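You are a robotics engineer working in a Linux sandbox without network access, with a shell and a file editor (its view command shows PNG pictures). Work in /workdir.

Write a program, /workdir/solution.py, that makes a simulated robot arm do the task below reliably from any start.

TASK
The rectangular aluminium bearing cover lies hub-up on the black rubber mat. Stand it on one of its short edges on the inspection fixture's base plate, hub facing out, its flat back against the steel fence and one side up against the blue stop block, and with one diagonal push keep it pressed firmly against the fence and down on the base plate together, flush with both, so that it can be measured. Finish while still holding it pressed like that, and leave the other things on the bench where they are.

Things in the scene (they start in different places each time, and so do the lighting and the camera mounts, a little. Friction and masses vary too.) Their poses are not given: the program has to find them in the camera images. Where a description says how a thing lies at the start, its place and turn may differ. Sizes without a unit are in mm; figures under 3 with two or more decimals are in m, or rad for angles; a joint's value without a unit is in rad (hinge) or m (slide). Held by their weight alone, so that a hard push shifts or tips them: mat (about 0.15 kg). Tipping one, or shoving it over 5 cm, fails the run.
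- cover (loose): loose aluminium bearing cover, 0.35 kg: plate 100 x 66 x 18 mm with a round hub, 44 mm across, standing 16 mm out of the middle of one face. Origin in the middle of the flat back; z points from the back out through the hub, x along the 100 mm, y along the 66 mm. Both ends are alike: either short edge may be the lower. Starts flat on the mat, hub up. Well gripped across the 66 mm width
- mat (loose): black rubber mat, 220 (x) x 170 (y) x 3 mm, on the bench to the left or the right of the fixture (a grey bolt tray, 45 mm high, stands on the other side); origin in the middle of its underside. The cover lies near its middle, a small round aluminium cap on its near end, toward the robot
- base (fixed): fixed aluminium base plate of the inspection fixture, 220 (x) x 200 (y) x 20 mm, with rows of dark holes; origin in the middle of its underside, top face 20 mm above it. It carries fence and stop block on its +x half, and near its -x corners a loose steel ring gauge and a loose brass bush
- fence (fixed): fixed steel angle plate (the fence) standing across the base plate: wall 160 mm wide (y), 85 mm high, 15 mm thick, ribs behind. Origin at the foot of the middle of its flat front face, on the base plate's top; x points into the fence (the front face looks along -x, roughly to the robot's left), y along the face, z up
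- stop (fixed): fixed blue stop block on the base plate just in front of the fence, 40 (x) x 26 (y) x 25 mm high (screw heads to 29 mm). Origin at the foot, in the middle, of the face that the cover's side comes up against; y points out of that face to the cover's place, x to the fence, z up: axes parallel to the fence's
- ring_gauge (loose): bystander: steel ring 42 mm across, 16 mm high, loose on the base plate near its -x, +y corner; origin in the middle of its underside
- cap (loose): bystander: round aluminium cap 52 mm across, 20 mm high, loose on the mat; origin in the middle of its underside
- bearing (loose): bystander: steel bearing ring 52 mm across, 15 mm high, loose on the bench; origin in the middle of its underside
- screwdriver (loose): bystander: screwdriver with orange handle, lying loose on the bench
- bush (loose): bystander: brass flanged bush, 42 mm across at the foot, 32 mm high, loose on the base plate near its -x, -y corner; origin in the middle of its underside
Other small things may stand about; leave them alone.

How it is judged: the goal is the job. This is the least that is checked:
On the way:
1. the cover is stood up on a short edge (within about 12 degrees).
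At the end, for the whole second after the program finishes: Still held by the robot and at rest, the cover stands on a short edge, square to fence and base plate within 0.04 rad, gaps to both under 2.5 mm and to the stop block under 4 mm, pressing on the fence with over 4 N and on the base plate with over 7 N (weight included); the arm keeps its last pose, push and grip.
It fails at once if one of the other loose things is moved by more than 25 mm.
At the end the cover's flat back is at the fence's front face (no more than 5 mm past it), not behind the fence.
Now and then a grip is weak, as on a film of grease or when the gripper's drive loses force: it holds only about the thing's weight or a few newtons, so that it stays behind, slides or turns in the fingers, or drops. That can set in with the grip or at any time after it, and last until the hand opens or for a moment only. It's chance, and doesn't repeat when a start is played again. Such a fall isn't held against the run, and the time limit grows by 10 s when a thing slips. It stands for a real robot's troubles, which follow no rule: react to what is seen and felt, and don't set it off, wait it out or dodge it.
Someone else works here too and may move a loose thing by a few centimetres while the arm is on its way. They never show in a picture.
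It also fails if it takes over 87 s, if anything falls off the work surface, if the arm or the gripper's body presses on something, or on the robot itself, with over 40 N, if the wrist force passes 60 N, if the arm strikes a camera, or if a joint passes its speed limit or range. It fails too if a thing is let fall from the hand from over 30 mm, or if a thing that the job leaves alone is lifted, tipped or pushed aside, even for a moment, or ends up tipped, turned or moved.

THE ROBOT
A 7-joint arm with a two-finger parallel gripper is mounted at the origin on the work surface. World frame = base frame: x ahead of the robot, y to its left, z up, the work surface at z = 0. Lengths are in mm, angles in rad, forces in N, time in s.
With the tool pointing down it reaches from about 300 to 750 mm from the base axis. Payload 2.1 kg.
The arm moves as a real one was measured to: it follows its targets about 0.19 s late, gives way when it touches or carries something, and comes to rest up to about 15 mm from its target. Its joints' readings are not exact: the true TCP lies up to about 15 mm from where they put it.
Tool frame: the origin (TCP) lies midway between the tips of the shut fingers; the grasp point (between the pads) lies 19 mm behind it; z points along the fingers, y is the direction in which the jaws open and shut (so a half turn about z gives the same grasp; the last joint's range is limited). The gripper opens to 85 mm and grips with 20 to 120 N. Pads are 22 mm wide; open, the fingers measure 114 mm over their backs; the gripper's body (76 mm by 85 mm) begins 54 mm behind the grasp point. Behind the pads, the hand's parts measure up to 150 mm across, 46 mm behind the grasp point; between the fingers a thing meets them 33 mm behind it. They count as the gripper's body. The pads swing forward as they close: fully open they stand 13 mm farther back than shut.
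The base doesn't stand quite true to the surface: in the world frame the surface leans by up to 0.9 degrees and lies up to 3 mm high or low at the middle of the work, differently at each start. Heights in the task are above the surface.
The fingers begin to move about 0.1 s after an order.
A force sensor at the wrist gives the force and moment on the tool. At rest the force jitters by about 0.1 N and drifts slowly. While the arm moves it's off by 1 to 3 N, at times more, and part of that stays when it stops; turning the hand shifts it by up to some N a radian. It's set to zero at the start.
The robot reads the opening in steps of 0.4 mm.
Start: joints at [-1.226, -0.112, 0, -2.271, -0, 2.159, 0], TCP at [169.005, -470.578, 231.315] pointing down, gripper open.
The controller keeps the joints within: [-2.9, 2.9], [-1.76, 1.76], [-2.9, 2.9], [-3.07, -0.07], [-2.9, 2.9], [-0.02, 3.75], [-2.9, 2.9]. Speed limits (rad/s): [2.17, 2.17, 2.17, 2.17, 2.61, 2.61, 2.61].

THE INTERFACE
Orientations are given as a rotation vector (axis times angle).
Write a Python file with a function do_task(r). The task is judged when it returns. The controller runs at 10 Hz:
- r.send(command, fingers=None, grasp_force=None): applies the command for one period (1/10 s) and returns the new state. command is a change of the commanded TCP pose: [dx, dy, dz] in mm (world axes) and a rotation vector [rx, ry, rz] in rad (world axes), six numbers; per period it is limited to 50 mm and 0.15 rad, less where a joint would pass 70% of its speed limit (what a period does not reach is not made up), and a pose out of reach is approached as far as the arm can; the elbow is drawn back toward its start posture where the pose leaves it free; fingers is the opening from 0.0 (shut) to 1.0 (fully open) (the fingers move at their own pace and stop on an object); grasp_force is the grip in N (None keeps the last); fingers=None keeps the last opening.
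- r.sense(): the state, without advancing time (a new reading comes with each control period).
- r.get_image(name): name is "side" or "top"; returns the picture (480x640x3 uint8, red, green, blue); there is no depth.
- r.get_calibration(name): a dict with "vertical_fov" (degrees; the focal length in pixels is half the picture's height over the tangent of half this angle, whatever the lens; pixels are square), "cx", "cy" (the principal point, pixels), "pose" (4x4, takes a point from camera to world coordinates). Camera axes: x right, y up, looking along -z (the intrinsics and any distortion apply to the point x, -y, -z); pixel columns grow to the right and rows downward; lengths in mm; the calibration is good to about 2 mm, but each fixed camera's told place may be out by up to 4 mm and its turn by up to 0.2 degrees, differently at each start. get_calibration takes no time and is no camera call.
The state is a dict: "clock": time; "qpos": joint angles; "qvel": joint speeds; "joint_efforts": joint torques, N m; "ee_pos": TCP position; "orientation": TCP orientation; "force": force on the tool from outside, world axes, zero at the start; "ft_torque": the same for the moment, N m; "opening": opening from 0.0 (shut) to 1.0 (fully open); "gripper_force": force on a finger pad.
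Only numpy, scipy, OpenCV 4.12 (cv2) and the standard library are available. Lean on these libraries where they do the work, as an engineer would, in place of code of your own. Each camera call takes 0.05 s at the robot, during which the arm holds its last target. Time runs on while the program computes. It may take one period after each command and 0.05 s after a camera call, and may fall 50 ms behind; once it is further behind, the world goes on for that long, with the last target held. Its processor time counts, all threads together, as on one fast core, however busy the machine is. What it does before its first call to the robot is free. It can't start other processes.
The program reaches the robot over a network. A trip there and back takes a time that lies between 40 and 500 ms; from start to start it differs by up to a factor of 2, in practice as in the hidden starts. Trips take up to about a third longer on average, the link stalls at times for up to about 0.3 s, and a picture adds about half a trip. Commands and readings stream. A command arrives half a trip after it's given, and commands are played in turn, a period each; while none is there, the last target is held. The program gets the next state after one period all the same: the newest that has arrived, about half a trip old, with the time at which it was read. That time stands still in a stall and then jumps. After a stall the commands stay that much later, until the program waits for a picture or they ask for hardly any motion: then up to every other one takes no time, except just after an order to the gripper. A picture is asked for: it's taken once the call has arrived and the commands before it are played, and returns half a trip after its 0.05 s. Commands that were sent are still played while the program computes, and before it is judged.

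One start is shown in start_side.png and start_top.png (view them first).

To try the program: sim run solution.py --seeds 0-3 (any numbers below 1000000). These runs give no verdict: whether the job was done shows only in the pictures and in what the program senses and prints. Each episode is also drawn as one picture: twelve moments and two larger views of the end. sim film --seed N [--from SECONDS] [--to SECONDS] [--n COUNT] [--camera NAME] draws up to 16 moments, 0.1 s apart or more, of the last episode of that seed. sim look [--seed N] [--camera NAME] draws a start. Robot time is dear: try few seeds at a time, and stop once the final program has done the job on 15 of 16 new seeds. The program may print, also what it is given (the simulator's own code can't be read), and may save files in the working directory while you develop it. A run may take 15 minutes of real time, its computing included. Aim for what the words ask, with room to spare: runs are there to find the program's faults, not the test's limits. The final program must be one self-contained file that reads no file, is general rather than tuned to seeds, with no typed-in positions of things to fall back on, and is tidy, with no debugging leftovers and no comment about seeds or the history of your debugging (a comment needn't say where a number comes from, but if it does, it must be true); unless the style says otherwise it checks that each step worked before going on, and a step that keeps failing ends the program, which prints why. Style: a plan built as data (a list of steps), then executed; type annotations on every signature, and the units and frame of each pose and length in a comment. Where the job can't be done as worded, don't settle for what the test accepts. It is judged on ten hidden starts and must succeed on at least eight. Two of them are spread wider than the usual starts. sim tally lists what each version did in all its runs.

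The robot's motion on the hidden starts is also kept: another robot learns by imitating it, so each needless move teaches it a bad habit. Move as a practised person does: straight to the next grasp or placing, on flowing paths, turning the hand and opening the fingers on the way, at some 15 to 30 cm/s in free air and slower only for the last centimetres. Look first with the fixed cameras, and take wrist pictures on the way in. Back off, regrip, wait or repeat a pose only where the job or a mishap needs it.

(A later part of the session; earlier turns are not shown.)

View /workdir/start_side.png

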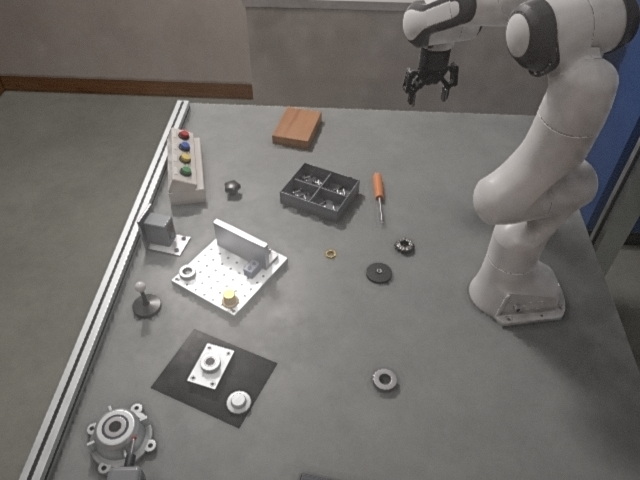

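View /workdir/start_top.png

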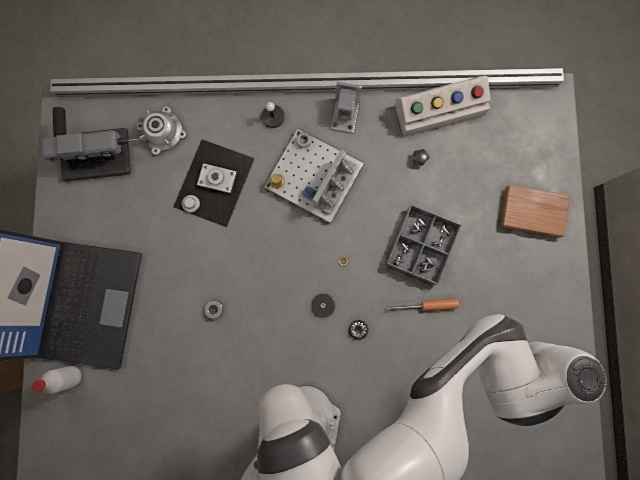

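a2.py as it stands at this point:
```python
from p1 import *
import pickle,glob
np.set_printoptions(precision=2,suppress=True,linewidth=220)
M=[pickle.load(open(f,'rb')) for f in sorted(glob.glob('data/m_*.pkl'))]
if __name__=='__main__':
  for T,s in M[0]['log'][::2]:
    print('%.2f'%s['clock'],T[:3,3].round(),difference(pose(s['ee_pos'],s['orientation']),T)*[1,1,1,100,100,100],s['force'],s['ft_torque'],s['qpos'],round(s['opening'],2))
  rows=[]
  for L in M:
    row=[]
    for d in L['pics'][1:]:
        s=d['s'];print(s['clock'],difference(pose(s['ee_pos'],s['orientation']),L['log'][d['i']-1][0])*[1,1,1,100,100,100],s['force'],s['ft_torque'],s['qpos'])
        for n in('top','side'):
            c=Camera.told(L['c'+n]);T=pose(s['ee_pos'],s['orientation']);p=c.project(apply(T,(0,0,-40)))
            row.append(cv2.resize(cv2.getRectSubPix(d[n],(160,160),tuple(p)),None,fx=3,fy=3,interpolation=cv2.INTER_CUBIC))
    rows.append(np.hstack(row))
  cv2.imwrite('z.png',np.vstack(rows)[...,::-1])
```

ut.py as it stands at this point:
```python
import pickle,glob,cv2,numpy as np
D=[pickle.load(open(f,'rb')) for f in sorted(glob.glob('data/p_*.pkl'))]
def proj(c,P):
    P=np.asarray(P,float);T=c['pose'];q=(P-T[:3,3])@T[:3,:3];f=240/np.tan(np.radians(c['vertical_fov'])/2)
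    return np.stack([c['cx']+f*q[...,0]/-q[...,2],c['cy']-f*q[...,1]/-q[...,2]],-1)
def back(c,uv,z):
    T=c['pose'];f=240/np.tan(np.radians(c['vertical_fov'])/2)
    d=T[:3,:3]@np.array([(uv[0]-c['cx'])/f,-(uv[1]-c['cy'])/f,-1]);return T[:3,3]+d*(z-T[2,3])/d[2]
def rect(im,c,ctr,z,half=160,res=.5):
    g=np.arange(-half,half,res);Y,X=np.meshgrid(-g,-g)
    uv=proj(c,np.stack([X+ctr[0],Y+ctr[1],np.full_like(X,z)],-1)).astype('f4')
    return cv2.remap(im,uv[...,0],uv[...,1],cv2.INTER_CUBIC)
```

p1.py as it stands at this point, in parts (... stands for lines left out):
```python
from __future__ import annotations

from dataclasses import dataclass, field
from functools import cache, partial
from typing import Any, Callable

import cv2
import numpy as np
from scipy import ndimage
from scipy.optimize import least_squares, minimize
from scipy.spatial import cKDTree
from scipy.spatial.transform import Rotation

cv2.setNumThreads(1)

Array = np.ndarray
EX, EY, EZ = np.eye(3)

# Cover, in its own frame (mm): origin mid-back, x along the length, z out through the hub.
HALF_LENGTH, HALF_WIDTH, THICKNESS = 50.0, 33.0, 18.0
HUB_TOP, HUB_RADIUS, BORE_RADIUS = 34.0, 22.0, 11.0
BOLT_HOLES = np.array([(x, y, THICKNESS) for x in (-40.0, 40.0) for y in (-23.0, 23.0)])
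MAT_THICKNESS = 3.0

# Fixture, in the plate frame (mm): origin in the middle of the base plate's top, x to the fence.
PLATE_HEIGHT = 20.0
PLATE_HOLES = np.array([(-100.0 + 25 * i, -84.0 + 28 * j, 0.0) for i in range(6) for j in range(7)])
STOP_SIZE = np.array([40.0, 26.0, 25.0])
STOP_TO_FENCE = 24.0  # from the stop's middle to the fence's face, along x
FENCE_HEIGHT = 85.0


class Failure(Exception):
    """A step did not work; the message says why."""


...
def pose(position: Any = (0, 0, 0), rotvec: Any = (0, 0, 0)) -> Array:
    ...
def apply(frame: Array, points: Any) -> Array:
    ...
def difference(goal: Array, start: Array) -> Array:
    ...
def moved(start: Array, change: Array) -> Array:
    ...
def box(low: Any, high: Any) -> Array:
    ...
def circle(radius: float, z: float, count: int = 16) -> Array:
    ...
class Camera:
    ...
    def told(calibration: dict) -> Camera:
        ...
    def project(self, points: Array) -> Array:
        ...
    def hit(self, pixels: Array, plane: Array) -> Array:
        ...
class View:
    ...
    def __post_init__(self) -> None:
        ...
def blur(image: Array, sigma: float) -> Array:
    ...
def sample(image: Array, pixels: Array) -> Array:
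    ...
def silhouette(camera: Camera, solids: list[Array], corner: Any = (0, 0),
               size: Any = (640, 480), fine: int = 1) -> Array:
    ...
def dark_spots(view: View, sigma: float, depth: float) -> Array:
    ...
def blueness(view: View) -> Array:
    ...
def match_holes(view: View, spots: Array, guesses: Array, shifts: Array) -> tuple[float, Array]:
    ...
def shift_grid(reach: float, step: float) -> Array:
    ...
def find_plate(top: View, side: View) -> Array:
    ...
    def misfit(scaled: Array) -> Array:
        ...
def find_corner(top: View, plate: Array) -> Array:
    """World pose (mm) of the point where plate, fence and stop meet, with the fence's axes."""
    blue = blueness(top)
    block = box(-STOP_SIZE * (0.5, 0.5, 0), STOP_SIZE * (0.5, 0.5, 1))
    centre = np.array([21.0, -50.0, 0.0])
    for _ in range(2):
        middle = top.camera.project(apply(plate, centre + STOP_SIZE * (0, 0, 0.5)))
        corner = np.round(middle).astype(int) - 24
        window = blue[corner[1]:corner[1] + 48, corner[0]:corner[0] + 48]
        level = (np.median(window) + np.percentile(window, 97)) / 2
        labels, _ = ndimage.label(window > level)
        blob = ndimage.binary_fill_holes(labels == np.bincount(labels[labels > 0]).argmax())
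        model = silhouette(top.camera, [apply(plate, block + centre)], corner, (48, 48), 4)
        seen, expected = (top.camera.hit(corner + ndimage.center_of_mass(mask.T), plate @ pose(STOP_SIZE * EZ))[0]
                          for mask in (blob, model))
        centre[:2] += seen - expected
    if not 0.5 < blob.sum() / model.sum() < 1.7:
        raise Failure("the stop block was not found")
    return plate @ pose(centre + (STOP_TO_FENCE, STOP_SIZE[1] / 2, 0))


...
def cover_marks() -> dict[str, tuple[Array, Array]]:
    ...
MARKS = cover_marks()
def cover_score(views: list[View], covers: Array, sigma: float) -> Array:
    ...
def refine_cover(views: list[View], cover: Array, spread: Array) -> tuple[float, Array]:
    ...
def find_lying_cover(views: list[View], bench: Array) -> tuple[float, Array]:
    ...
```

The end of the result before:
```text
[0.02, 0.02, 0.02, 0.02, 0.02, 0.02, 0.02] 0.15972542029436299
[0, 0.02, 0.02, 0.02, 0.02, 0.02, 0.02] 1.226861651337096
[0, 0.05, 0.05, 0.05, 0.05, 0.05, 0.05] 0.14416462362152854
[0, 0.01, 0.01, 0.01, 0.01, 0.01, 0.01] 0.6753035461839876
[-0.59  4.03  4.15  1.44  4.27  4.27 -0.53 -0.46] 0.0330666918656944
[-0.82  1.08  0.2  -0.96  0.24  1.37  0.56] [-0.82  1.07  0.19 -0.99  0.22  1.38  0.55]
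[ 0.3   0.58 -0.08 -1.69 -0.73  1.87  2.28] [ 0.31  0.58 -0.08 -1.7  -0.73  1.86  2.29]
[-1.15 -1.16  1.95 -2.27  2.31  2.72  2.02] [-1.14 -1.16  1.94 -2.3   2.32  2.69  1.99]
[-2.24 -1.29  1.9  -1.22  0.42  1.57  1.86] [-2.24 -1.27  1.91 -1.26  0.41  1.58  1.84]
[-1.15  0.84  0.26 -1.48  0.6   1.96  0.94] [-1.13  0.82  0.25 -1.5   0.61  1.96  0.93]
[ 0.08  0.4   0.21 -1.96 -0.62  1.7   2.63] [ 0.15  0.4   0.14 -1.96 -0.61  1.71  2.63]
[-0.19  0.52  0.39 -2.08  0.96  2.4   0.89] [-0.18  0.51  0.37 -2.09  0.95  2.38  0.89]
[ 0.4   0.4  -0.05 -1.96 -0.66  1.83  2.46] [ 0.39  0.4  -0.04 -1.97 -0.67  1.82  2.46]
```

```bash
cd /workdir; cat > p2.py <<'E'


# ---------------------------------------------------------------- the robot's shape

# Modified Denavit-Hartenberg rows: a (mm), d (mm), alpha in quarter turns.
LINKS = ((0, 333, 0), (0, 0, -1), (0, 316, 1), (82.5, 0, 1), (-82.5, 384, -1), (0, 0, 1), (88, 0, 1))
WRIST_TO_TCP = 280.4  # mm along the last joint's axis
JOINT_LOW = np.array([-2.9, -1.76, -2.9, -3.07, -2.9, -0.02, -2.9])
JOINT_HIGH = np.array([2.9, 1.76, 2.9, -0.07, 2.9, 3.75, 2.9])
ELBOW_PULL = np.array([0, 1, 1, 1, 1, 1, 0]) * 0.045  # share per period, toward the start posture
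MAX_OPENING = 85.0  # mm
PAD_HALF_WIDTH = 11.0  # mm


def link_frames(joints: Array) -> Array:
    """World poses (mm) of the seven links and the TCP, for joint angles of shape (..., 7)."""
    frames, frame = [], np.eye(4)
    for (a, d, quarter), angle in zip(LINKS, np.moveaxis(joints, -1, 0)):
        ca, sa, c, s = 1 - abs(quarter), quarter, np.cos(angle), np.sin(angle)
        link = np.zeros(angle.shape + (4, 4))
        link[..., :, 2:] = ((0, a), (-sa, -sa * d), (ca, ca * d), (0, 1))
        link[..., :3, 0] = np.stack([c, s * ca, s * sa], -1)
        link[..., :3, 1] = np.stack([-s, c * ca, c * sa], -1)
        frame = frame @ link
        frames.append(frame)
    return np.stack(frames + [frame @ pose(WRIST_TO_TCP * EZ)], -3)


def arm_balls(joints: Array) -> tuple[Array, Array]:
    """World centres and radii (mm) of balls that fill the arm, without the gripper."""
    chains = ((1, (0, 0, -60), (0, 0, 60), 70), (2, (0, 0, -316), (0, 0, -60), 65),
              (3, (0, 0, -55), (0, 0, 55), 65), (4, (0, 0, -330), (0, 0, -220), 62),
              (4, (0, 30, -200), (0, 85, -60), 42), (4, (0, 0, 0), (0, 75, 0), 56),
              (6, (0, 0, -35), (0, 0, 65), 47))
    frames = link_frames(joints)
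    centres = [np.linspace((*a, 1), (*b, 1), 5) @ np.swapaxes(frames[..., link, :3, :], -1, -2)
               for link, a, b, _ in chains]
    return np.concatenate(centres, -2), np.repeat([chain[3] for chain in chains], 5)


def arm_mask(camera: Camera, joints: Array) -> Array:
    """Picture that is 1 where the arm may hide things."""
    mask = np.zeros((480, 640), np.uint8)
    centres, radii = arm_balls(joints)
    depths = (camera.pose[:3, 3] - centres) @ camera.pose[:3, 2]
    for pixel, radius in zip(camera.project(centres), (radii + 8) * camera.focal / depths):
        cv2.circle(mask, tuple(map(round, pixel)), round(radius), 1, -1)
    return mask.astype(np.float32)


def knuckle(gap: float) -> Array:
    """The finger's joint (y, z in the tool frame, mm) with the pads `gap` mm apart."""
    across = gap / 2 - 5.5
    return np.array([13.2 + across, -101.5 + np.sqrt(57.5 ** 2 - across ** 2)])


def tip_setback(gap: float) -> float:
    """How far (mm) the fingertips stand behind the TCP with the pads `gap` mm apart."""
    return float(knuckle(0)[1] - knuckle(gap)[1])


def gripper_solids(gap: float) -> list[Array]:
    """Convex parts of the gripper in the tool frame (mm), with the pads `gap` mm apart."""
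    joint = knuckle(gap)
    swing = np.arcsin((MAX_OPENING / 2 - 5.5) / 57.5) - np.arcsin((gap / 2 - 5.5) / 57.5)
    crank = np.array([30.6, -107.5]) + 32 * np.array([np.cos(swing - 0.19), np.sin(swing - 0.19)])
    heel = joint + (18, -6.5)
    bars = (((13.2, -101.5), joint, 5.5, 18), ((30.6, -107.5), crank, 6, 10), (crank, heel, 6, 13),
            (heel, joint, 6, 13), (joint + (0, 4), joint + (-3, 40), 4.5, 11))
    solids = [np.r_[circle(37.5, -171), circle(37.5, -125)],
              np.r_[box((-30, -40, -125), (30, 40, -103)), box((-24, -18, -103), (24, 18, -86))]]
    for start, end, radius, half_width in bars:
        outline = np.concatenate([circle(radius, 0, 8)[:, :2] + point for point in (start, end)])
        bar = np.concatenate([np.c_[np.full(16, x), outline] for x in (-half_width, half_width)])
        solids += [bar, bar * (1, -1, 1)]
    return solids


def find_hand_error(views: list[View], empty: list[View], tcp: Array, gap: float, guess: Array,
                    spread: float) -> Array:
    """World shift (mm) from the TCP pose as read, `tcp`, to where the cameras see it.

    The dark gripper is told from its background by pictures of the `empty` scene. Directions that
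    no camera sees stay at `guess`, which is trusted to `spread` mm."""
    line = np.arange(-18.0, 19.0, 1.5)
    shifts = np.array(np.meshgrid(line, line, line)).reshape(3, -1).T
    cost = (shifts ** 2).sum(1) / (2 * spread ** 2)
    hand = moved(tcp, guess)
    solids = [apply(hand, solid) for solid in gripper_solids(gap)]
    middle = apply(hand, (0, 0, -70))
    half, slack = 64, 16  # px
    for view, before in zip(views, empty):
        pixel = view.camera.project(middle)
        centre, size = tuple(np.round(pixel)), (2 * (half + slack),) * 2
        corner = np.round(pixel) - half + 0.5
        now, then, hidden = (cv2.getRectSubPix(image, size, centre)
                             for image in (view.grey, before.grey, view.hidden))
        exposure = np.median(view.grey[::8, ::8] / (before.grey[::8, ::8] + 1))
        dark = np.clip((0.8 - now / (exposure * then + 1)) / 0.3, 0, 1).astype(np.float32)
        weight = (1 - hidden) * (cv2.erode(then, np.ones((3, 3))) > 0.65 * np.median(before.grey))
        model = silhouette(view.camera, solids, corner, (2 * half, 2 * half), 3)
        misfit = cv2.matchTemplate((weight * (1 - 2 * dark)).astype(np.float32), model, cv2.TM_CCORR)
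        cost += sample(blur(misfit, 0.7), view.camera.project(middle + shifts) - pixel + slack) / 6
        DBG.append((now,dark,weight,model))
    belief = np.exp(cost.min() - cost)
    DBG.append(np.sqrt(np.diag(np.cov(shifts.T,aweights=belief))))
    return guess + belief @ shifts / belief.sum()
DBG=[]
E
cat p1.py p2.py > lib.py
cat > a4.py <<'E'
from lib import *
from a2 import M
rows=[]
for L in M:
    E=[View(Camera.told(L['c'+n]),L['pics'][0][n]) for n in('top','side')];P=find_plate(*E);row=[]
    for d in L['pics'][1:]:
        s=d['s'];T=pose(s['ee_pos'],s['orientation']);V=[View(e.camera,d[n],arm_mask(e.camera,s['qpos'])) for e,n in zip(E,('top','side'))]
        gap=min(85,85*s['opening']);e=find_hand_error(V,E,T,gap,np.zeros(3),6);print(e,DBG[-1])
        for v in V:
            c=np.round(v.camera.project(apply(T,(0,0,-70))))-60
            im=cv2.resize(v.rgb[int(c[1]):int(c[1])+120,int(c[0]):int(c[0])+120],None,fx=4,fy=4,interpolation=cv2.INTER_CUBIC)
            cam=Camera(v.camera.focal*4,(v.camera.centre-c+.5)*4-.5,v.camera.pose)
            m=silhouette(cam,[apply(moved(T,e),x) for x in gripper_solids(gap)],size=(480,480))
            for mm,col in((m,(255,0,0)),(arm_mask(cam,s['qpos']),(0,200,0))):cv2.drawContours(im,cv2.findContours((mm>.5).astype('u1'),cv2.RETR_LIST,1)[0],-1,col,1)
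            row.append(im)
    rows.append(np.hstack(row))
cv2.imwrite('z.png',np.vstack(rows)[...,::-1])
E
python3 a4.py
```

View /workdir/z.png

```text
[-1.19 12.33 -4.83] [0.65 1.71 1.98]
[-10.4    4.51  -1.64] [1.69 1.16 5.42]
[-1.36  0.43 -6.67] [0.94 1.26 2.16]
[ -1.51   3.67 -13.12] [1.19 1.   2.65]
[ 1.22  8.42 -1.34] [0.95 1.93 2.56]
[-9.89  2.21 -1.89] [1.44 1.11 5.98]
[-6.68  3.98 -3.47] [0.86 3.71 5.21]
[-9.81 -0.73 -2.1 ] [1.27 1.14 5.85]
```

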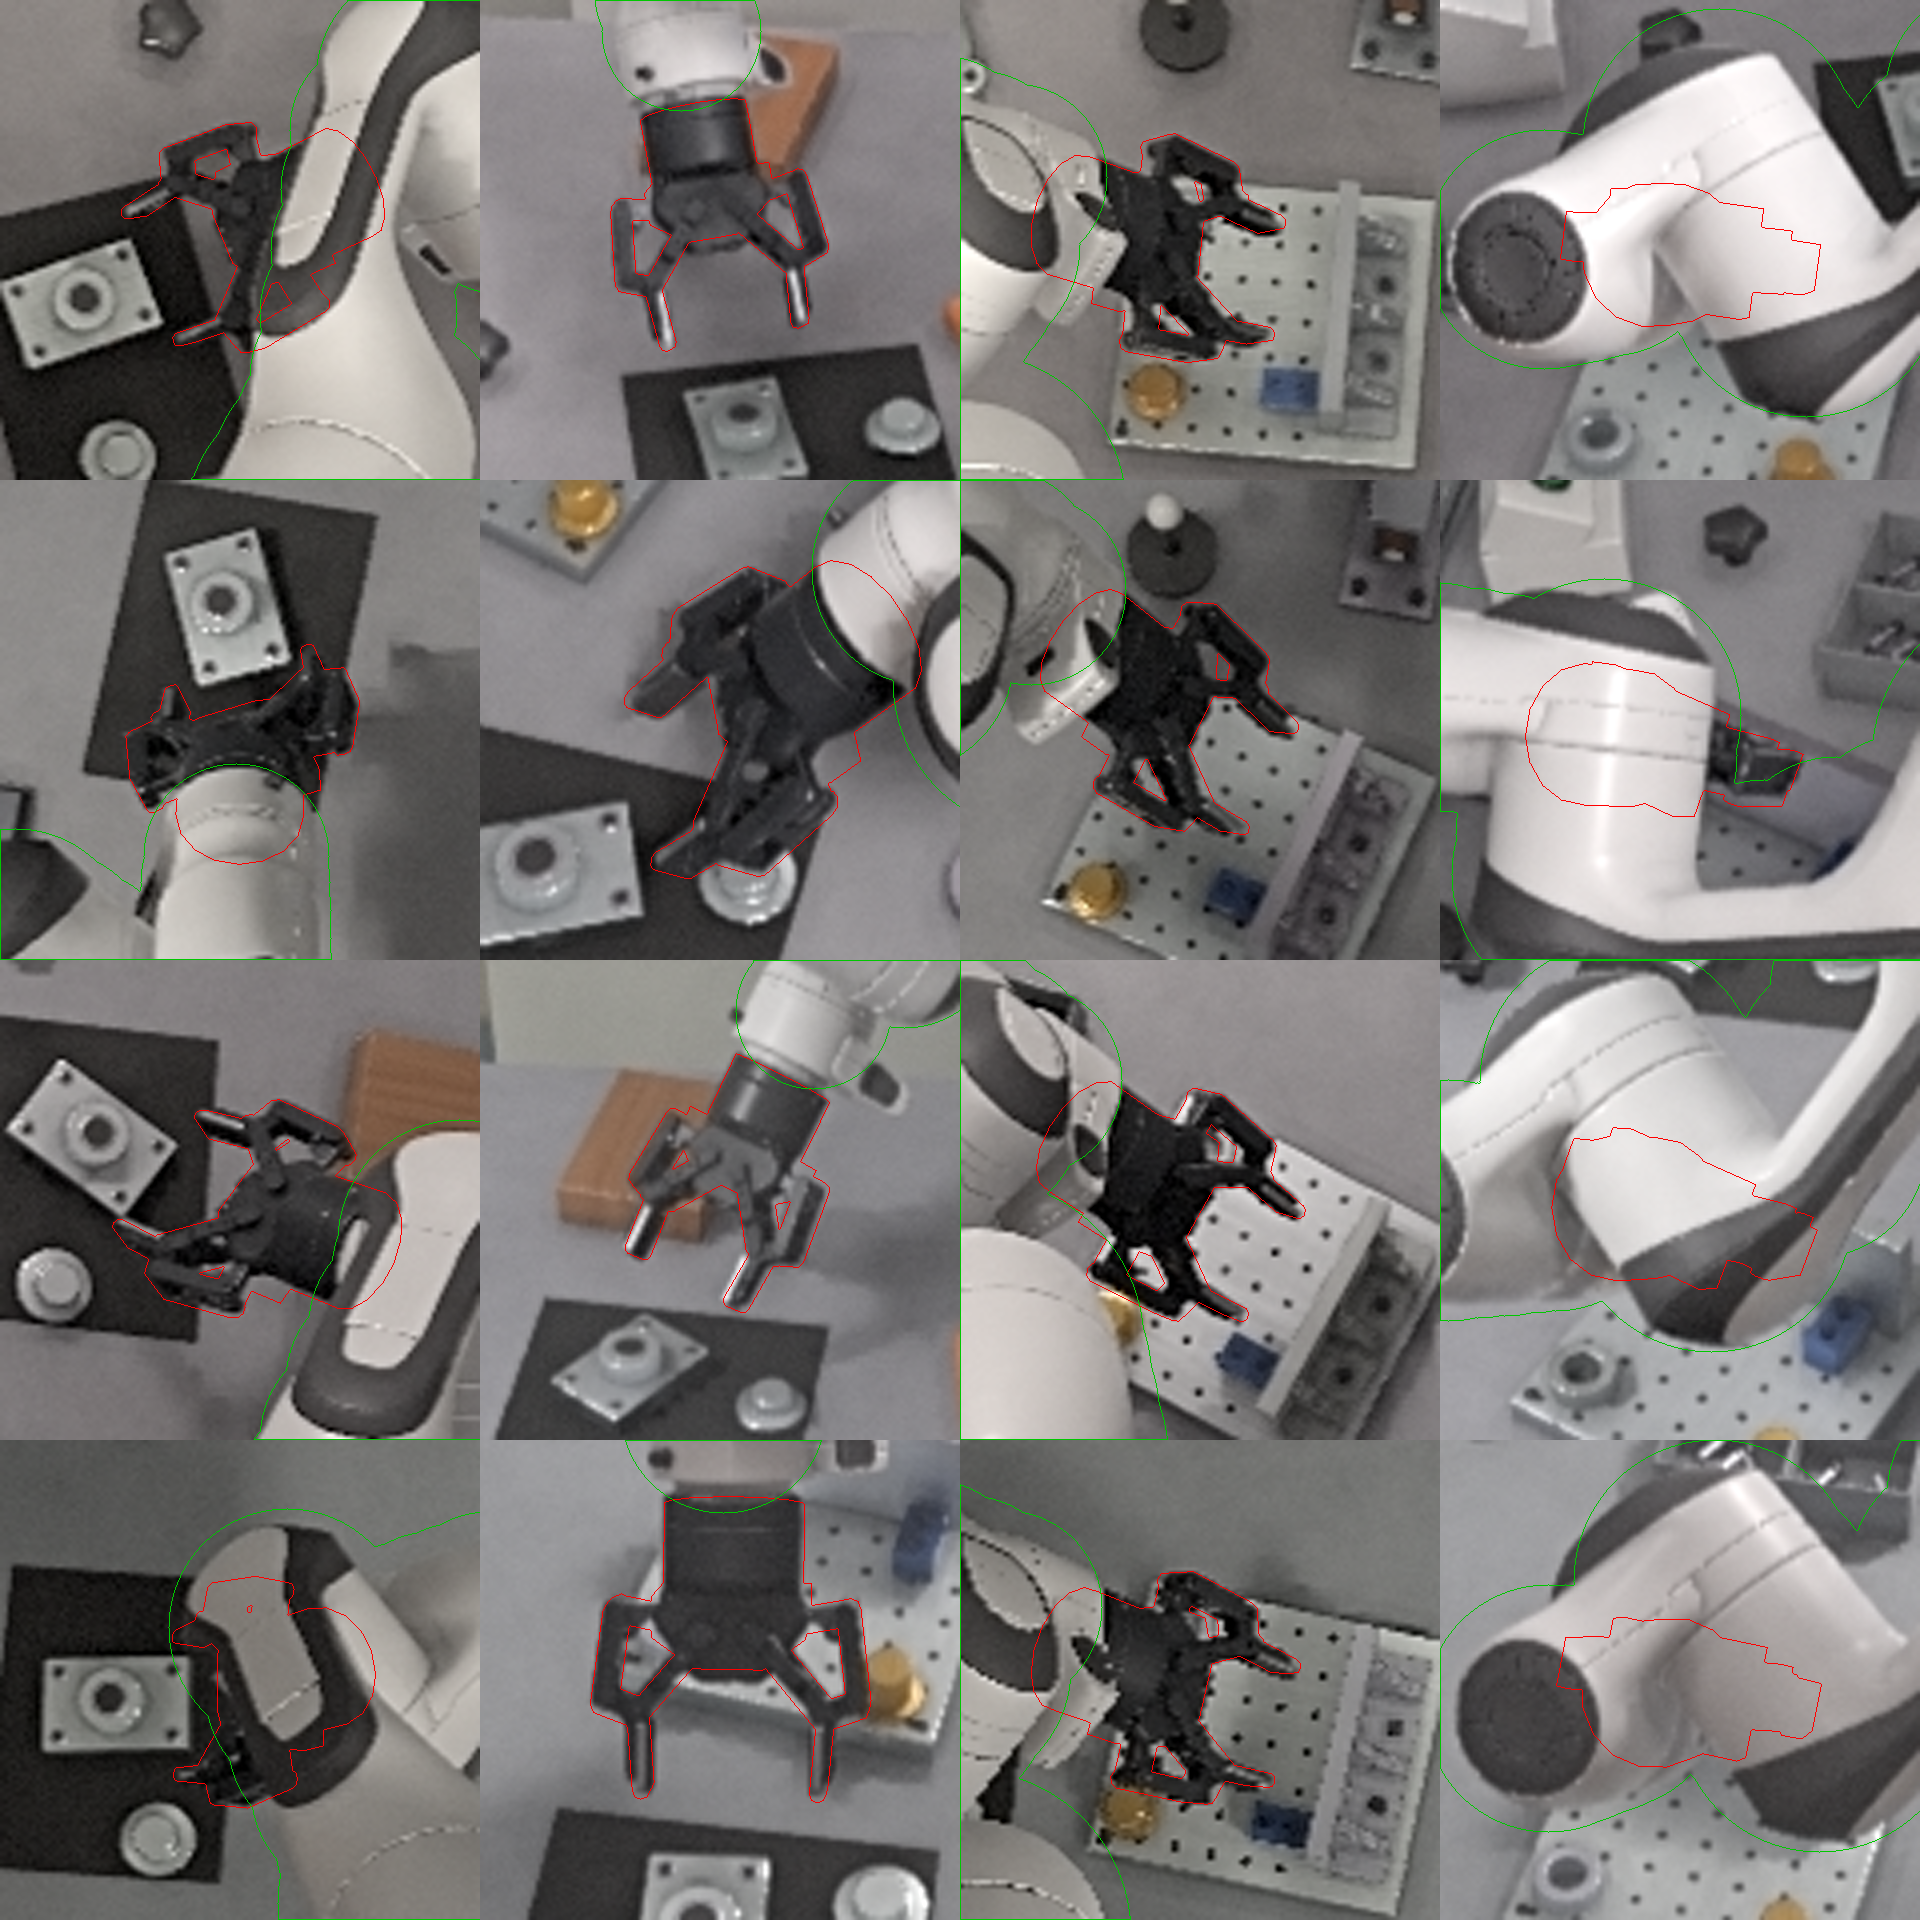

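```bash
cd /workdir; sed -i 's/box((-30, -40, -125), (30, 40, -103)), box((-24, -18, -103), (24, 18, -86))/box((-28, -38, -125), (28, 38, -103)), box((-28, -18, -103), (28, 18, -88))/' p2.py; cat p1.py p2.py > lib.py
cat > a5.py <<'E'
from lib import *
from ut import D
np.set_printoptions(precision=2,suppress=True)
for d in D:
    E=[View(Camera.told(d['c'+n]),d[n]) for n in('top','side')];find_plate(*E)
    s=d['s'];T=pose(s['ee_pos'],s['orientation']);v=E[1];v.hidden=arm_mask(v.camera,s['qpos'])
    bg=View(v.camera,cv2.morphologyEx(v.rgb,cv2.MORPH_CLOSE,np.ones((41,41))))
    e=find_hand_error([v],[bg],T,85,np.zeros(3),8);print(e,(e@v.camera.pose[:3,:3])[:2])
E
python3 a5.py
```

```text
[ 4.33  4.06 -8.51] [-4.88 -8.29]
[ 1.58  4.99 -9.32] [-1.97 -9.87]
[ 8.93  4.04 -8.81] [-9.36 -8.06]
[ 2.21  1.61 -3.8 ] [-2.35 -3.62]
[ 2.    4.46 -8.65] [-2.41 -8.98]
[ 4.01  4.47 -8.58] [-4.24 -8.85]
[ 2.17  3.83 -7.62] [-2.77 -7.77]
[ 4.1   2.86 -5.8 ] [-4.18 -5.75]
[ 1.76  2.36 -4.95] [-1.99 -4.95]
[  8.42   5.14 -10.58] [-9.29 -9.99]
[ 1.85  4.67 -8.67] [-2.63 -9.05]
[ 4.32  2.77 -5.99] [-4.49 -5.8 ]
```

```bash
cd /workdir; python3 - <<'E'
s=open('p1.py').read()
s=s.replace("BORE_RADIUS = 34.0, 22.0, 11.0","BORE_RADIUS = 34.0, 22.0, 10.5").replace("STOP_TO_FENCE = 24.0","STOP_TO_FENCE = 26.0").replace("FENCE_HEIGHT = 85.0","FENCE_HEIGHT, FENCE_THICKNESS = 85.0, 15.0")
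s=s.replace("""    return plate @ pose(centre + (STOP_TO_FENCE, STOP_SIZE[1] / 2, 0))
""","""
    # The clearest line of the fence is its top rear edge, bright against the ribs behind it.
    faces = centre[0] + STOP_TO_FENCE + np.arange(-6, 6.1, 0.25)
    edges = np.stack(np.meshgrid(faces + FENCE_THICKNESS, np.arange(-70.0, 71, 4), [FENCE_HEIGHT],
                                 indexing="ij"), -1)[:, :, 0]
    before, behind = (sample(top.smooth(0.6), top.camera.project(apply(plate, edges + side * EX)))
                      for side in (-2, 2))
    face = faces[np.tanh((before - behind) / 0.5).mean(1).argmax()]
    return plate @ pose((face, centre[1] + STOP_SIZE[1] / 2, 0))
""")
open('p1.py','w').write(s)
s=open('p2.py').read()
s='\n'.join(l for l in s.split('\n') if 'DBG' not in l)
open('p2.py','w').write(s)
E
cat > p3.py <<'E'


# ---------------------------------------------------------------- paths

PERIOD = 0.1  # s
FAST, TURN_RATE, JOINT_RATE = 270.0, 0.95, 1.15  # mm/s, rad/s, rad/s
DOWN = pose(rotvec=np.pi * EX)  # a tool that points straight down


def to_polar(tcp: Array) -> Array:
    """World TCP pose as radius (mm), bearing, height (mm), and the hand's turn, pitch and roll."""
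    x, y, z = tcp[:3, 3]
    heading, pitch, roll = Rotation.from_matrix((tcp @ DOWN)[:3, :3]).as_euler("ZYX")
    bearing = np.arctan2(y, x)
    return np.array([np.hypot(x, y), bearing, z, (heading - bearing + np.pi) % (2 * np.pi) - np.pi, pitch, roll])


def from_polar(polar: Array) -> Array:
    """World TCP poses (n x 4 x 4, mm) of n rows from `to_polar`."""
    radius, bearing, z, turn, pitch, roll = polar.T
    out = np.tile(np.eye(4), (len(polar), 1, 1))
    out[:, :3, :3] = Rotation.from_euler("ZYX", np.c_[bearing + turn, pitch, roll]).as_matrix()
    out[:, :3, 3] = np.c_[radius * np.cos(bearing), radius * np.sin(bearing), z]
    return out @ DOWN


def predict_joints(joints: Array, home: Array, paths: Array, periods: float) -> tuple[Array, Array]:
    """The controller's joint angles along n paths of m world poses, `periods` apart, and by how
    much (mm) each pose is missed. Shapes: m x n x 4 x 4 in, m x n x 7 and m x n out."""
    joints = np.tile(joints, (paths.shape[1], 1))
    track, misses = [], []
    for goals in paths:
        for pull in (periods * ELBOW_PULL, 0.0):
            frames = link_frames(joints)
            axes, tcp = frames[:, :7, :3, 2], frames[:, 7]
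            levers = (tcp[:, None, :3, 3] - frames[:, :7, :3, 3]) / 1000
            columns = np.concatenate([np.cross(axes, levers), axes], -1)
            jacobian = columns.transpose(0, 2, 1)
            error = np.c_[(goals - tcp)[:, :3, 3] / 1000,
                          np.cross(tcp[:, :3, :3], goals[:, :3, :3], axis=1).sum(2) / 2]
            drift = (pull * (home - joints))[..., None]
            step = columns @ np.linalg.solve(jacobian @ columns + 2e-4 * np.eye(6),
                                             error[..., None] - jacobian @ drift) + drift
            joints = np.clip(joints + np.clip(step[..., 0], -0.4, 0.4), JOINT_LOW, JOINT_HIGH)
        track.append(joints)
        misses.append(1000 * np.linalg.norm(error, axis=1))
    return np.array(track), np.array(misses)


def timed_path(start: Array, legs: list[tuple[Array, float]], joints: Array, home: Array) -> Array:
    """One world TCP pose per period along legs of (world pose, mm/s), corners and ends rounded."""
    rows, speeds = [to_polar(start)], []
    for goal, speed in legs:
        change = difference(goal, from_polar(rows[-1][None])[0])
        count = int(1 + max(np.linalg.norm(change[:3]) / 35, np.linalg.norm(change[3:]) / 0.12))
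        rows += list(np.linspace(rows[-1], to_polar(goal), count + 1)[1:])
        speeds += [speed] * count
    poses = from_polar(np.array(rows))
    changes = np.array([difference(b, a) for a, b in zip(poses, poses[1:])])
    track = predict_joints(joints, home, poses[:, None], 1.3)[0][:, 0]
    durations = np.max([np.linalg.norm(changes[:, :3], axis=1) / speeds,
                        np.linalg.norm(changes[:, 3:], axis=1) / TURN_RATE,
                        np.abs(np.diff(track, axis=0)).max(1) / JOINT_RATE], axis=0)
    times = np.r_[0, np.cumsum(durations + 1e-6)]
    ticks = np.arange(-2 * PERIOD, times[-1] + 3 * PERIOD, PERIOD)
    rows = np.array([np.interp(ticks, times, column) for column in np.array(rows).T]).T
    return from_polar(ndimage.convolve1d(rows, np.array([2, 3, 4, 3, 2]) / 14, axis=0, mode="nearest"))[1:]


# ---------------------------------------------------------------- choosing the grasp

TIP_CLEARANCE = 4.0  # mm from the fingertips' corner to the cover's back
LOOK_HEIGHT = 62.0  # mm of the TCP above the grasp when the hand is sighted
# The standing cover in the corner's frame (mm): x up, hub away from the fence, side on the stop.
SEATED = pose((0, HALF_WIDTH, HALF_LENGTH), -np.pi / 2 * EY)
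HOVER = np.array([-28.0, 16.0, 48.0])  # mm from the seat, corner frame, where the cover is sighted


@dataclass
class Grasp:
    end: int  # half turns of the cover's frame about its z that put +x at the end that goes up
    lean: float  # rad from the hub's axis toward that end
    flip: int  # half turns of the hand about the tool's z

    def tool(self) -> Array:
        """TCP pose (mm) in the frame of the cover that it holds."""
        tips = pose((4.0, 0, TIP_CLEARANCE + PAD_HALF_WIDTH * np.sin(self.lean)), self.lean * EY) @ DOWN
        return tips @ pose(tip_setback(2 * HALF_WIDTH) * EZ, self.flip * np.pi * EZ)

    def on(self, cover: Array) -> Array:
        """World TCP pose (mm) that grips the cover at the world pose `cover`."""
        return cover @ pose(rotvec=self.end * np.pi * EZ) @ self.tool()


def raised(tcp: Array, height: float) -> Array:
    """The world pose `tcp` at a world height (mm) of at least `height`."""
    return moved(tcp, max(height - tcp[2, 3], 0) * EZ)


def between(start: Array, goal: Array, share: float) -> Array:
    """World TCP pose part of the way round the base from `start` to `goal`."""
    return from_polar((to_polar(start) * (1 - share) + to_polar(goal) * share)[None])[0]


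def look_pose(grip: Array) -> Array:
    """World TCP pose above and a little behind the world pose `grip`."""
    return moved(grip, LOOK_HEIGHT * EZ - 35 * grip[:3, 2] * (1, 1, 0))


def reach_route(start: Array, grip: Array) -> list[Array]:
    """World TCP poses from `start` over everything on the bench to the look pose."""
    look = look_pose(grip)
    distance = np.linalg.norm((look - start)[:2, 3])
    if distance < 120:
        return [raised(start, look[2, 3]), look]
    return [raised(between(start, look, 20 / distance), 190), raised(between(start, look, 1 - 70 / distance), 170), look]


def carry_route(grip: Array, seat: Array, corner: Array) -> list[Array]:
    """World TCP poses that lift the cover, turn it upright on the way and hover it by the seat."""
    hover = moved(seat, corner[:3, :3] @ HOVER)
    lifted = moved(grip, 45 * EZ)
    if apply(np.linalg.inv(corner), grip[:3, 3])[0] > -60:  # the fence may be in the way
        height = corner[2, 3] + FENCE_HEIGHT + 90
        return [lifted, raised(between(grip, hover, 0.25), height - 20),
                raised(moved(between(grip, hover, 0.9), -15 * corner[:3, 0]), height), hover]
    return [lifted, raised(between(grip, hover, 0.25), 125), raised(between(grip, hover, 0.75), hover[2, 3] + 25), hover]


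def blocked(camera: Camera, points: Array, joints: Array) -> Array:
    """Whether the arm, in each of n postures, hides the matching world point (mm)."""
    centres, radii = arm_balls(joints)
    rays = camera.pose[:3, 3] - points
    rays /= np.linalg.norm(rays, axis=1, keepdims=True)
    return (np.linalg.norm(np.cross(centres - points[:, None], rays[:, None]), axis=2) < radii + 10).any(1)


def choose_grasp(start: Array, joints: Array, home: Array, cover: Array, corner: Array,
                 cameras: list[Camera]) -> Grasp:
    """The grasp whose whole job, from the world TCP pose `start`, suits the arm best."""
    grasps = [Grasp(end, lean, flip) for end in (0, 1) for flip in (0, 1)
              for lean in np.radians((28, 34, 40, 45, 50, 55))]
    paths = []
    for grasp in grasps:
        grip, seat = grasp.on(cover), corner @ SEATED @ grasp.tool()
        route = [start, *reach_route(start, grip)[-2:], grip, *carry_route(grip, seat, corner), seat]
        rows = [to_polar(tcp) for tcp in route]
        paths.append(from_polar(np.concatenate([np.linspace(a, b, count + 1)[1:] for a, b, count
                                                in zip(rows, rows[1:], (15, 4, 3, 2, 5, 12, 4, 3))])))
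    paths = np.array(paths).swapaxes(0, 1)
    look, grip, hover = 18, 21, 44  # their places along the paths
    track, misses = predict_joints(joints, home, paths, 2.0)

    frames = link_frames(track)
    centres, radii = arm_balls(track)
    body = np.array([(0, 0, -110, 1), (0, 0, -160, 1), (0, 45, -85, 1), (0, -45, -85, 1)])
    centres = np.concatenate([centres, body @ frames[..., 7, :3, :].swapaxes(-1, -2)], -2)
    radii = np.r_[radii, 42, 42, 30, 30]
    local = apply(np.linalg.inv(corner), centres)
    to_fence = np.linalg.norm(local - np.clip(local, (0, -60, 0), (30, 130, FENCE_HEIGHT)), axis=-1) - radii
    to_bench = (centres[..., 2] - radii)[..., 5:-4]
    margins = np.minimum(track - JOINT_LOW, JOINT_HIGH - track)
    cover_hidden = [blocked(c, np.tile(cover[:3, 3], (len(grasps), 1)), track[look]) for c in cameras]
    hand_hidden = [blocked(c, paths[look, :, :3, 3] - 50 * paths[look, :, :3, 2], track[look]) for c in cameras]
    costs = (np.linalg.norm(np.diff(track, axis=0), axis=2).sum(0)
             + np.array([(grasp.lean - np.radians(42)) ** 2 for grasp in grasps]) * 12
             + np.maximum(misses - 12, 0).max(0) / 3 + misses[[grip, -1]].sum(0)
             + np.maximum(0.25 - margins, 0).max(0).sum(1) * 20
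             + np.maximum(track[..., 3] + 1.0, 0).max(0) * 8  # a nearly straight elbow
             + np.maximum(25 - to_fence[:grip + 3], 0).max((0, 2)) / 2
             + np.maximum(110 - to_bench, 0).max((0, 2)) / 10
             + 10 * np.all(cover_hidden, 0) + 10 * np.all(hand_hidden, 0) + 0.5 * np.sum(hand_hidden, 0)
             + 3 * blocked(cameras[0], paths[hover, :, :3, 3], track[hover]))
    best = costs.argmin()
    note('plan', grasps[best], np.sort(costs)[:3], misses[[grip,-1],best], margins[:,best].min(), track[grip,best], track[-1,best])
    if misses[[grip, -1], best].max() > 15:
        raise Failure("no grasp lets the arm reach both the cover and the fixture")
    return grasps[best]
E
cat > p4.py <<'E'


# ---------------------------------------------------------------- driving the arm

LAG = 5  # periods from a command to its effect in the readings
GRIP_FORCE = 110.0  # N
SENSOR_TO_TCP = 173.4  # mm along the tool's z


class Arm:
    """Streams TCP goals. Poses here are in the world frame as the joint readings give it (mm)."""

    def __init__(self, robot: Any) -> None:
        self.robot = robot
        self.state = robot.sense()
        self.home = np.array(self.state["qpos"])
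        self.goal = self.tcp
        self.commands = deque([self.tcp] * (LAG + 2), maxlen=LAG + 2)
        self.sag = np.zeros(6)  # how far the arm stays from its commands, mm and rad
        self.wrenches: deque[Array] = deque([self.wrench], maxlen=3)

    @property
    def tcp(self) -> Array:
        return pose(self.state["ee_pos"], self.state["orientation"])

    @property
    def joints(self) -> Array:
        return np.array(self.state["qpos"])

    @property
    def gap(self) -> float:
        """Distance between the pads, mm."""
        return float(np.clip(self.state["opening"], 0, 1)) * MAX_OPENING

    @property
    def wrench(self) -> Array:
        """Force (N) and moment about the wrist sensor (N mm) on the tool, world axes."""
        return np.r_[self.state["force"], 1000 * np.array(self.state["ft_torque"])]

    def step(self, goal: Array, fingers: float | None = None, free: bool = True) -> None:
        """One period toward `goal`. While the arm is `free` of contact and slow, its sag is learnt."""
        travel = difference(self.commands[2], self.commands[0])
        if free and np.linalg.norm(travel[:3]) < 22 and np.linalg.norm(travel[3:]) < 0.03:
            surprise = difference(self.commands[1], self.tcp) - self.sag
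            # Along the way of travel, sag can't be told from delay.
            surprise[:3] -= travel[:3] * (surprise[:3] @ travel[:3]) / (travel[:3] @ travel[:3] + 9)
            self.sag += 0.2 * np.clip(surprise, -SAG_STEP, SAG_STEP)
        command = moved(goal, self.sag)
        self.state = self.robot.send(difference(command, self.commands[-1]), fingers, GRIP_FORCE)
        self.goal = goal
        self.commands.append(command)
        self.wrenches.append(self.wrench)
        trace(self)

    def follow(self, legs: list[tuple[Array, float]], fingers: float | None = None,
               until: Callable[[], bool] = lambda: False) -> bool:
        """Flow along legs of (pose, mm/s); True if `until` ended it early."""
        for goal in timed_path(self.goal, legs, self.joints, self.home):
            self.step(goal, fingers)
            if until():
                return True
        return False

    def come_to_rest(self) -> None:
        """Hold the goal until the readings show that the arm has all but stopped."""
        for _ in range(15):
            before, clock = self.tcp, self.state["clock"]
            self.step(self.goal)
            elapsed = self.state["clock"] - clock
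            if np.linalg.norm((self.tcp - before)[:3, 3]) < 35 * elapsed:
                return

    def refresh(self) -> None:
        """Take up the newest readings after time has passed outside `step`."""
        self.state = self.robot.sense()
        self.commands.extend([self.commands[-1]] * LAG)
        self.wrenches.append(self.wrench)


SAG_STEP = np.array([8, 8, 8, 0.03, 0.03, 0.03])


# ---------------------------------------------------------------- the job

class Job:
    """What is known about the scene, and the steps. Poses are true world poses (mm) unless they
    go to or come from `arm`; `hand_error` is the world shift from the arm's readings to the truth."""

    def __init__(self, robot: Any) -> None:
        self.robot = robot
        self.cameras = {name: Camera.told(robot.get_calibration(name)) for name in ("top", "side")}
        self.arm = Arm(robot)
        self.hand_error = np.zeros(3)

    def read(self, tcp: Array) -> Array:
        """The true world pose `tcp` as the arm would read it."""
        return moved(tcp, -self.hand_error)

    def look(self, *names: str) -> list[View]:
        pictures = [self.robot.get_image(name) for name in names]
        self.arm.refresh()
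        snap(self, names, pictures)
        return [View(self.cameras[name], picture, arm_mask(self.cameras[name], self.arm.joints))
                for name, picture in zip(names, pictures)]

    def survey(self) -> None:
        self.empty = self.look("top", "side")
        self.plate = find_plate(*self.empty)
        self.corner = find_corner(self.empty[0], self.plate)
        self.bench = self.plate @ pose((MAT_THICKNESS - PLATE_HEIGHT) * EZ)
        score, self.cover = find_lying_cover(self.empty, self.bench)
        note('cover', score, self.cover[:3,3], 'corner', self.corner[:3,3])
        if score < 0.3:
            raise Failure("the cover was not found")

    def reach(self) -> None:
        arm = self.arm
        self.grasp = choose_grasp(arm.goal, arm.joints, arm.home, self.cover, self.corner, list(self.cameras.values()))
        arm.follow([(tcp, FAST) for tcp in reach_route(arm.goal, self.read(self.grasp.on(self.cover)))], 1.0)
        arm.come_to_rest()

    def aim(self) -> None:
        arm = self.arm
        views = self.look("top", "side")
        self.hand_error = find_hand_error(views, self.empty, arm.tcp, arm.gap, self.hand_error, 7.0)
        score, cover = find_lying_cover(views, self.bench)
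        if cover[:3, 0] @ self.cover[:3, 0] < 0:
            cover = cover @ pose(rotvec=np.pi * EZ)
        note('hand', self.hand_error, 'cover', score, difference(cover, self.cover))
        self.cover = cover

    def descend(self) -> None:
        arm = self.arm
        grip = self.read(self.grasp.on(self.cover))
        drop = TIP_CLEARANCE + (tip_setback(MAX_OPENING) - tip_setback(2 * HALF_WIDTH)) * np.cos(self.grasp.lean)
        rest = arm.wrench
        touched = lambda: (arm.wrench - rest)[2] > 4
        legs = [(moved(grip, 22 * EZ), 130.0), (moved(grip, (4 - drop) * EZ), 60.0), (moved(grip, -(drop + 22) * EZ), 16.0)]
        if not arm.follow(legs, until=touched):
            raise Failure("the fingertips felt nothing under the cover")
        above = arm.tcp[2, 3] - (grip[2, 3] - drop)
        note('touch', above, difference(arm.tcp, grip), arm.sag)
        self.hand_error[2] -= above

    def grip(self) -> None:
        arm = self.arm
        grip = self.read(self.grasp.on(self.cover))
        for count in range(25):
            arm.step(grip, free=count > LAG)
            if arm.tcp[2, 3] > grip[2, 3] - 2.5:
                break
        for count in range(16):
            gap = arm.gap
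            arm.step(grip, 0.0, free=count < LAG)
            if arm.gap < 80 and abs(arm.gap - gap) < 0.5 and arm.state["gripper_force"] > 10:
                break
        note('grip', arm.gap, arm.state['gripper_force'], difference(arm.tcp, grip))

    def carry(self) -> None:
        arm = self.arm
        seat = self.read(self.corner @ SEATED @ self.grasp.tool())
        route = carry_route(arm.goal, seat, self.corner)
        arm.follow(list(zip(route, (150.0, FAST, FAST, 180.0))))
        arm.come_to_rest()

    def sight(self) -> None:
        arm = self.arm
        views = self.look("top")
        self.hand_error = find_hand_error(views, self.empty, arm.tcp, arm.gap, self.hand_error, 7.0)
        note('hand', self.hand_error)

    def contact(self, rest: Array) -> Array:
        """Force (N) and moment (N mm) that the fixture puts on the cover, in the corner's axes,
        about the middle of the cover's back."""
        change = self.arm.wrench - rest
        tcp = self.arm.tcp
        lever = apply(tcp, -SENSOR_TO_TCP * EZ) - (tcp @ np.linalg.inv(self.grasp.tool()))[:3, 3]
        axes = self.corner[:3, :3]
        return np.r_[change[:3] @ axes, (change[3:] + np.cross(lever, change[:3])) @ axes]

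    def seat(self) -> None:
        arm = self.arm
        axes = self.corner[:3, :3]
        seat = self.read(self.corner @ SEATED @ self.grasp.tool())
        rest = arm.wrench
        arm.follow([(moved(seat, axes @ (-6, 9, 10)), 80.0)], until=lambda: self.contact(rest)[2] > 4)
        inward = np.array([1.0, -1.0, -1.0])
        for count in range(70):
            want = np.array([6., 6., 6.]) if count < 35 else np.array([20., 5., 20.])
            felt = self.contact(rest)
            push = -felt[:3] * inward
            v = np.clip((want - push) * (.2 if count<35 else .07), -1.2, 1.2) * inward
            arm.step(moved(arm.goal, axes @ v), free=False)
            if count%2==0: note(count, felt.round(1), (difference(arm.tcp, seat).reshape(2,3)@axes*[[1],[100]]).ravel(), (difference(arm.goal, arm.tcp).reshape(2,3)@axes*[[1],[100]]).ravel())
        self.look("top","side")
        base=arm.goal
        for ax in range(3):
            note('rock',ax)
            for count,a in enumerate(np.r_[np.linspace(0,.09,12),np.linspace(.09,-.09,24),np.linspace(-.09,0,12),np.zeros(4)]):
                arm.step(moved(base,np.r_[0,0,0,axes[:,ax]*a]),free=False)
                if count%3==0: note(round(a,3), self.contact(rest).round(1), (difference(arm.tcp, seat).reshape(2,3)@axes*[[1],[100]]).ravel())


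def do_task(r: Any) -> None:
    job = Job(r)
    for step in (job.survey, job.reach, job.aim, job.descend, job.grip, job.carry, job.sight, job.seat):
        note('==', step.__name__)
        step()
E
sed -i 's/^from dataclasses/from collections import deque\nfrom dataclasses/; s/least_squares, minimize/least_squares/' p1.py
cat > dev.py <<'E'

import pickle,time,traceback
np.set_printoptions(precision=2,suppress=True,linewidth=200)
LOG={'trace':[],'pics':[],'txt':[]};_r=[None]
def note(*a):
    LOG['txt'].append(('%.1f '%_r[0].sense()['clock'] if _r[0] else '')+' '.join(('%.2f'%x if isinstance(x,(float,np.floating)) else str(x)) for x in a))
def trace(arm): LOG['trace'].append((arm.goal,arm.commands[-1],arm.state))
def snap(job,names,p): LOG['pics'].append(dict(zip(names,p),s=job.arm.state,i=len(LOG['trace']),job={k:(v.copy() if isinstance(v,np.ndarray) else dict(v.__dict__)) for k,v in job.__dict__.items() if isinstance(v,np.ndarray) or k=='grasp'}))
_do=do_task
def do_task(r):
    _r[0]=r
    for n in('top','side'):LOG['c'+n]=r.get_calibration(n)
    try:_do(r)
    except Exception: note(traceback.format_exc());raise
    finally:
        n='data/r_%d'%time.time_ns();pickle.dump(LOG,open(n+'.pkl','wb'));open(n+'.txt','w').write('\n'.join(LOG['txt'])+'\n');print(n)
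E
cat > mk.sh <<'E'
cat p1.py p2.py p3.py p4.py dev.py > lib.py
E
sh mk.sh; cat > t2.py <<'E'
from lib import *
from ut import D
for d in D:
    V=[View(Camera.told(d['c'+n]),d[n]) for n in('top','side')]
    P=find_plate(*V);C=find_corner(V[0],P);s,cv=find_lying_cover(V,P@pose((0,0,-17)));s=d['s'];t=time.process_time()
    choose_grasp(pose(s['ee_pos'],s['orientation']),s['qpos'],s['qpos'],cv,C,[v.camera for v in V]);print((np.linalg.inv(P)@C)[:2,3],LOG['txt'][-1].replace('np.float64',''),round(time.process_time()-t,2))
E
python3 t2.py
```

```text
[ 43.5  -33.13] plan Grasp(end=0, lean=(0.7853981633974483), flip=0) [7.99 8.93 9.59] [0.66 1.49] 0.49 [-0.96  0.81  0.19 -1.62  0.36  1.78  0.53] [ 0.22  0.92 -0.13 -1.25 -0.47  1.61  2.41] 0.07
[ 41.42 -39.91] plan Grasp(end=0, lean=(0.6981317007977318), flip=0) [6.85 7.17 7.34] [0.69 0.78] 0.53 [-0.79  0.91  0.19 -1.4   0.24  1.7   0.53] [ 0.33  0.67 -0.12 -1.75 -0.8   1.93  2.37] 0.06
[ 45.57 -27.34] plan Grasp(end=0, lean=(0.6981317007977318), flip=0) [ 9.16  9.39 10.18] [0.77 0.95] 0.49 [-0.77  0.96  0.08 -1.28 -0.04  1.53  0.04] [ 0.16  0.78 -0.15 -1.54 -0.61  1.75  2.41] 0.07
[ 45.13 -45.33] plan Grasp(end=0, lean=(0.7853981633974483), flip=0) [8.17 8.53 9.21] [0.62 0.81] 0.26 [-1.02  0.74  0.11 -1.72  0.15  1.7   0.23] [ 0.05  0.47  0.24 -2.04 -0.78  1.87  2.64] 0.07
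[ 48.69 -33.7 ] plan Grasp(end=0, lean=(0.4886921905584123), flip=0) [ 8.69 10.1  10.1 ] [0.68 1.05] 0.46 [-0.89  1.04  0.16 -1.13  0.23  1.82  0.78] [ 0.34  0.95 -0.24 -1.37 -0.58  1.52  2.44] 0.06
[ 42.96 -28.2 ] plan Grasp(end=1, lean=(0.4886921905584123), flip=1) [22.19 34.24 37.61] [3.79 1.56] 0.60 [ 0.52  0.6  -0.1  -2.06 -1.15  3.13  1.31] [ 0.42  1.08 -0.26 -1.13 -0.56  1.45 -0.78] 0.07
[ 38.32 -49.56] plan Grasp(end=1, lean=(0.5934119456780721), flip=1) [7.93 7.96 8.1 ] [1.3  0.74] 0.70 [-0.31  0.76  0.61 -2.02  0.55  3.05 -1.44] [ 0.45  0.59 -0.17 -1.92 -0.62  1.75 -0.54] 0.06
[ 47.2 -37.4] plan Grasp(end=1, lean=(0.7853981633974483), flip=0) [7.33 7.47 7.59] [0.55 0.76] 0.22 [-1.09  0.91  0.28 -1.52  0.64  2.08  0.91] [ 0.14  0.42  0.11 -2.1  -0.64  1.87  2.68] 0.06
[ 43.84 -43.07] plan Grasp(end=0, lean=(0.5934119456780721), flip=0) [8.03 8.16 8.23] [1.28 0.76] 0.34 [-0.12  0.65  0.5  -2.04  0.67  2.67  1.19] [ 0.56  0.57 -0.19 -1.97 -0.71  1.83  2.56] 0.06
[ 45.08 -24.49] plan Grasp(end=0, lean=(0.5934119456780721), flip=0) [8.23 8.35 8.36] [1.32 0.76] 0.39 [-0.08  0.66  0.53 -2.06  0.72  2.76  1.25] [ 0.57  0.63 -0.24 -1.88 -0.68  1.83  2.51] 0.06
[ 46.22 -45.68] plan Grasp(end=1, lean=(0.4886921905584123), flip=1) [8.13 8.79 9.09] [0.84 0.87] 0.79 [-0.73  0.71  0.42 -1.96  0.48  2.9  -1.36] [ 0.48  0.76 -0.11 -1.67 -0.53  1.49 -0.47] 0.06
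[ 42.53 -37.95] plan Grasp(end=1, lean=(0.7853981633974483), flip=0) [11.87 13.06 14.46] [0.87 0.83] 0.50 [ 0.56  0.73  0.24 -1.76 -0.49  1.7  -0.21] [ 0.4   0.79 -0.33 -1.53 -0.37  1.76  2.4 ] 0.06
```

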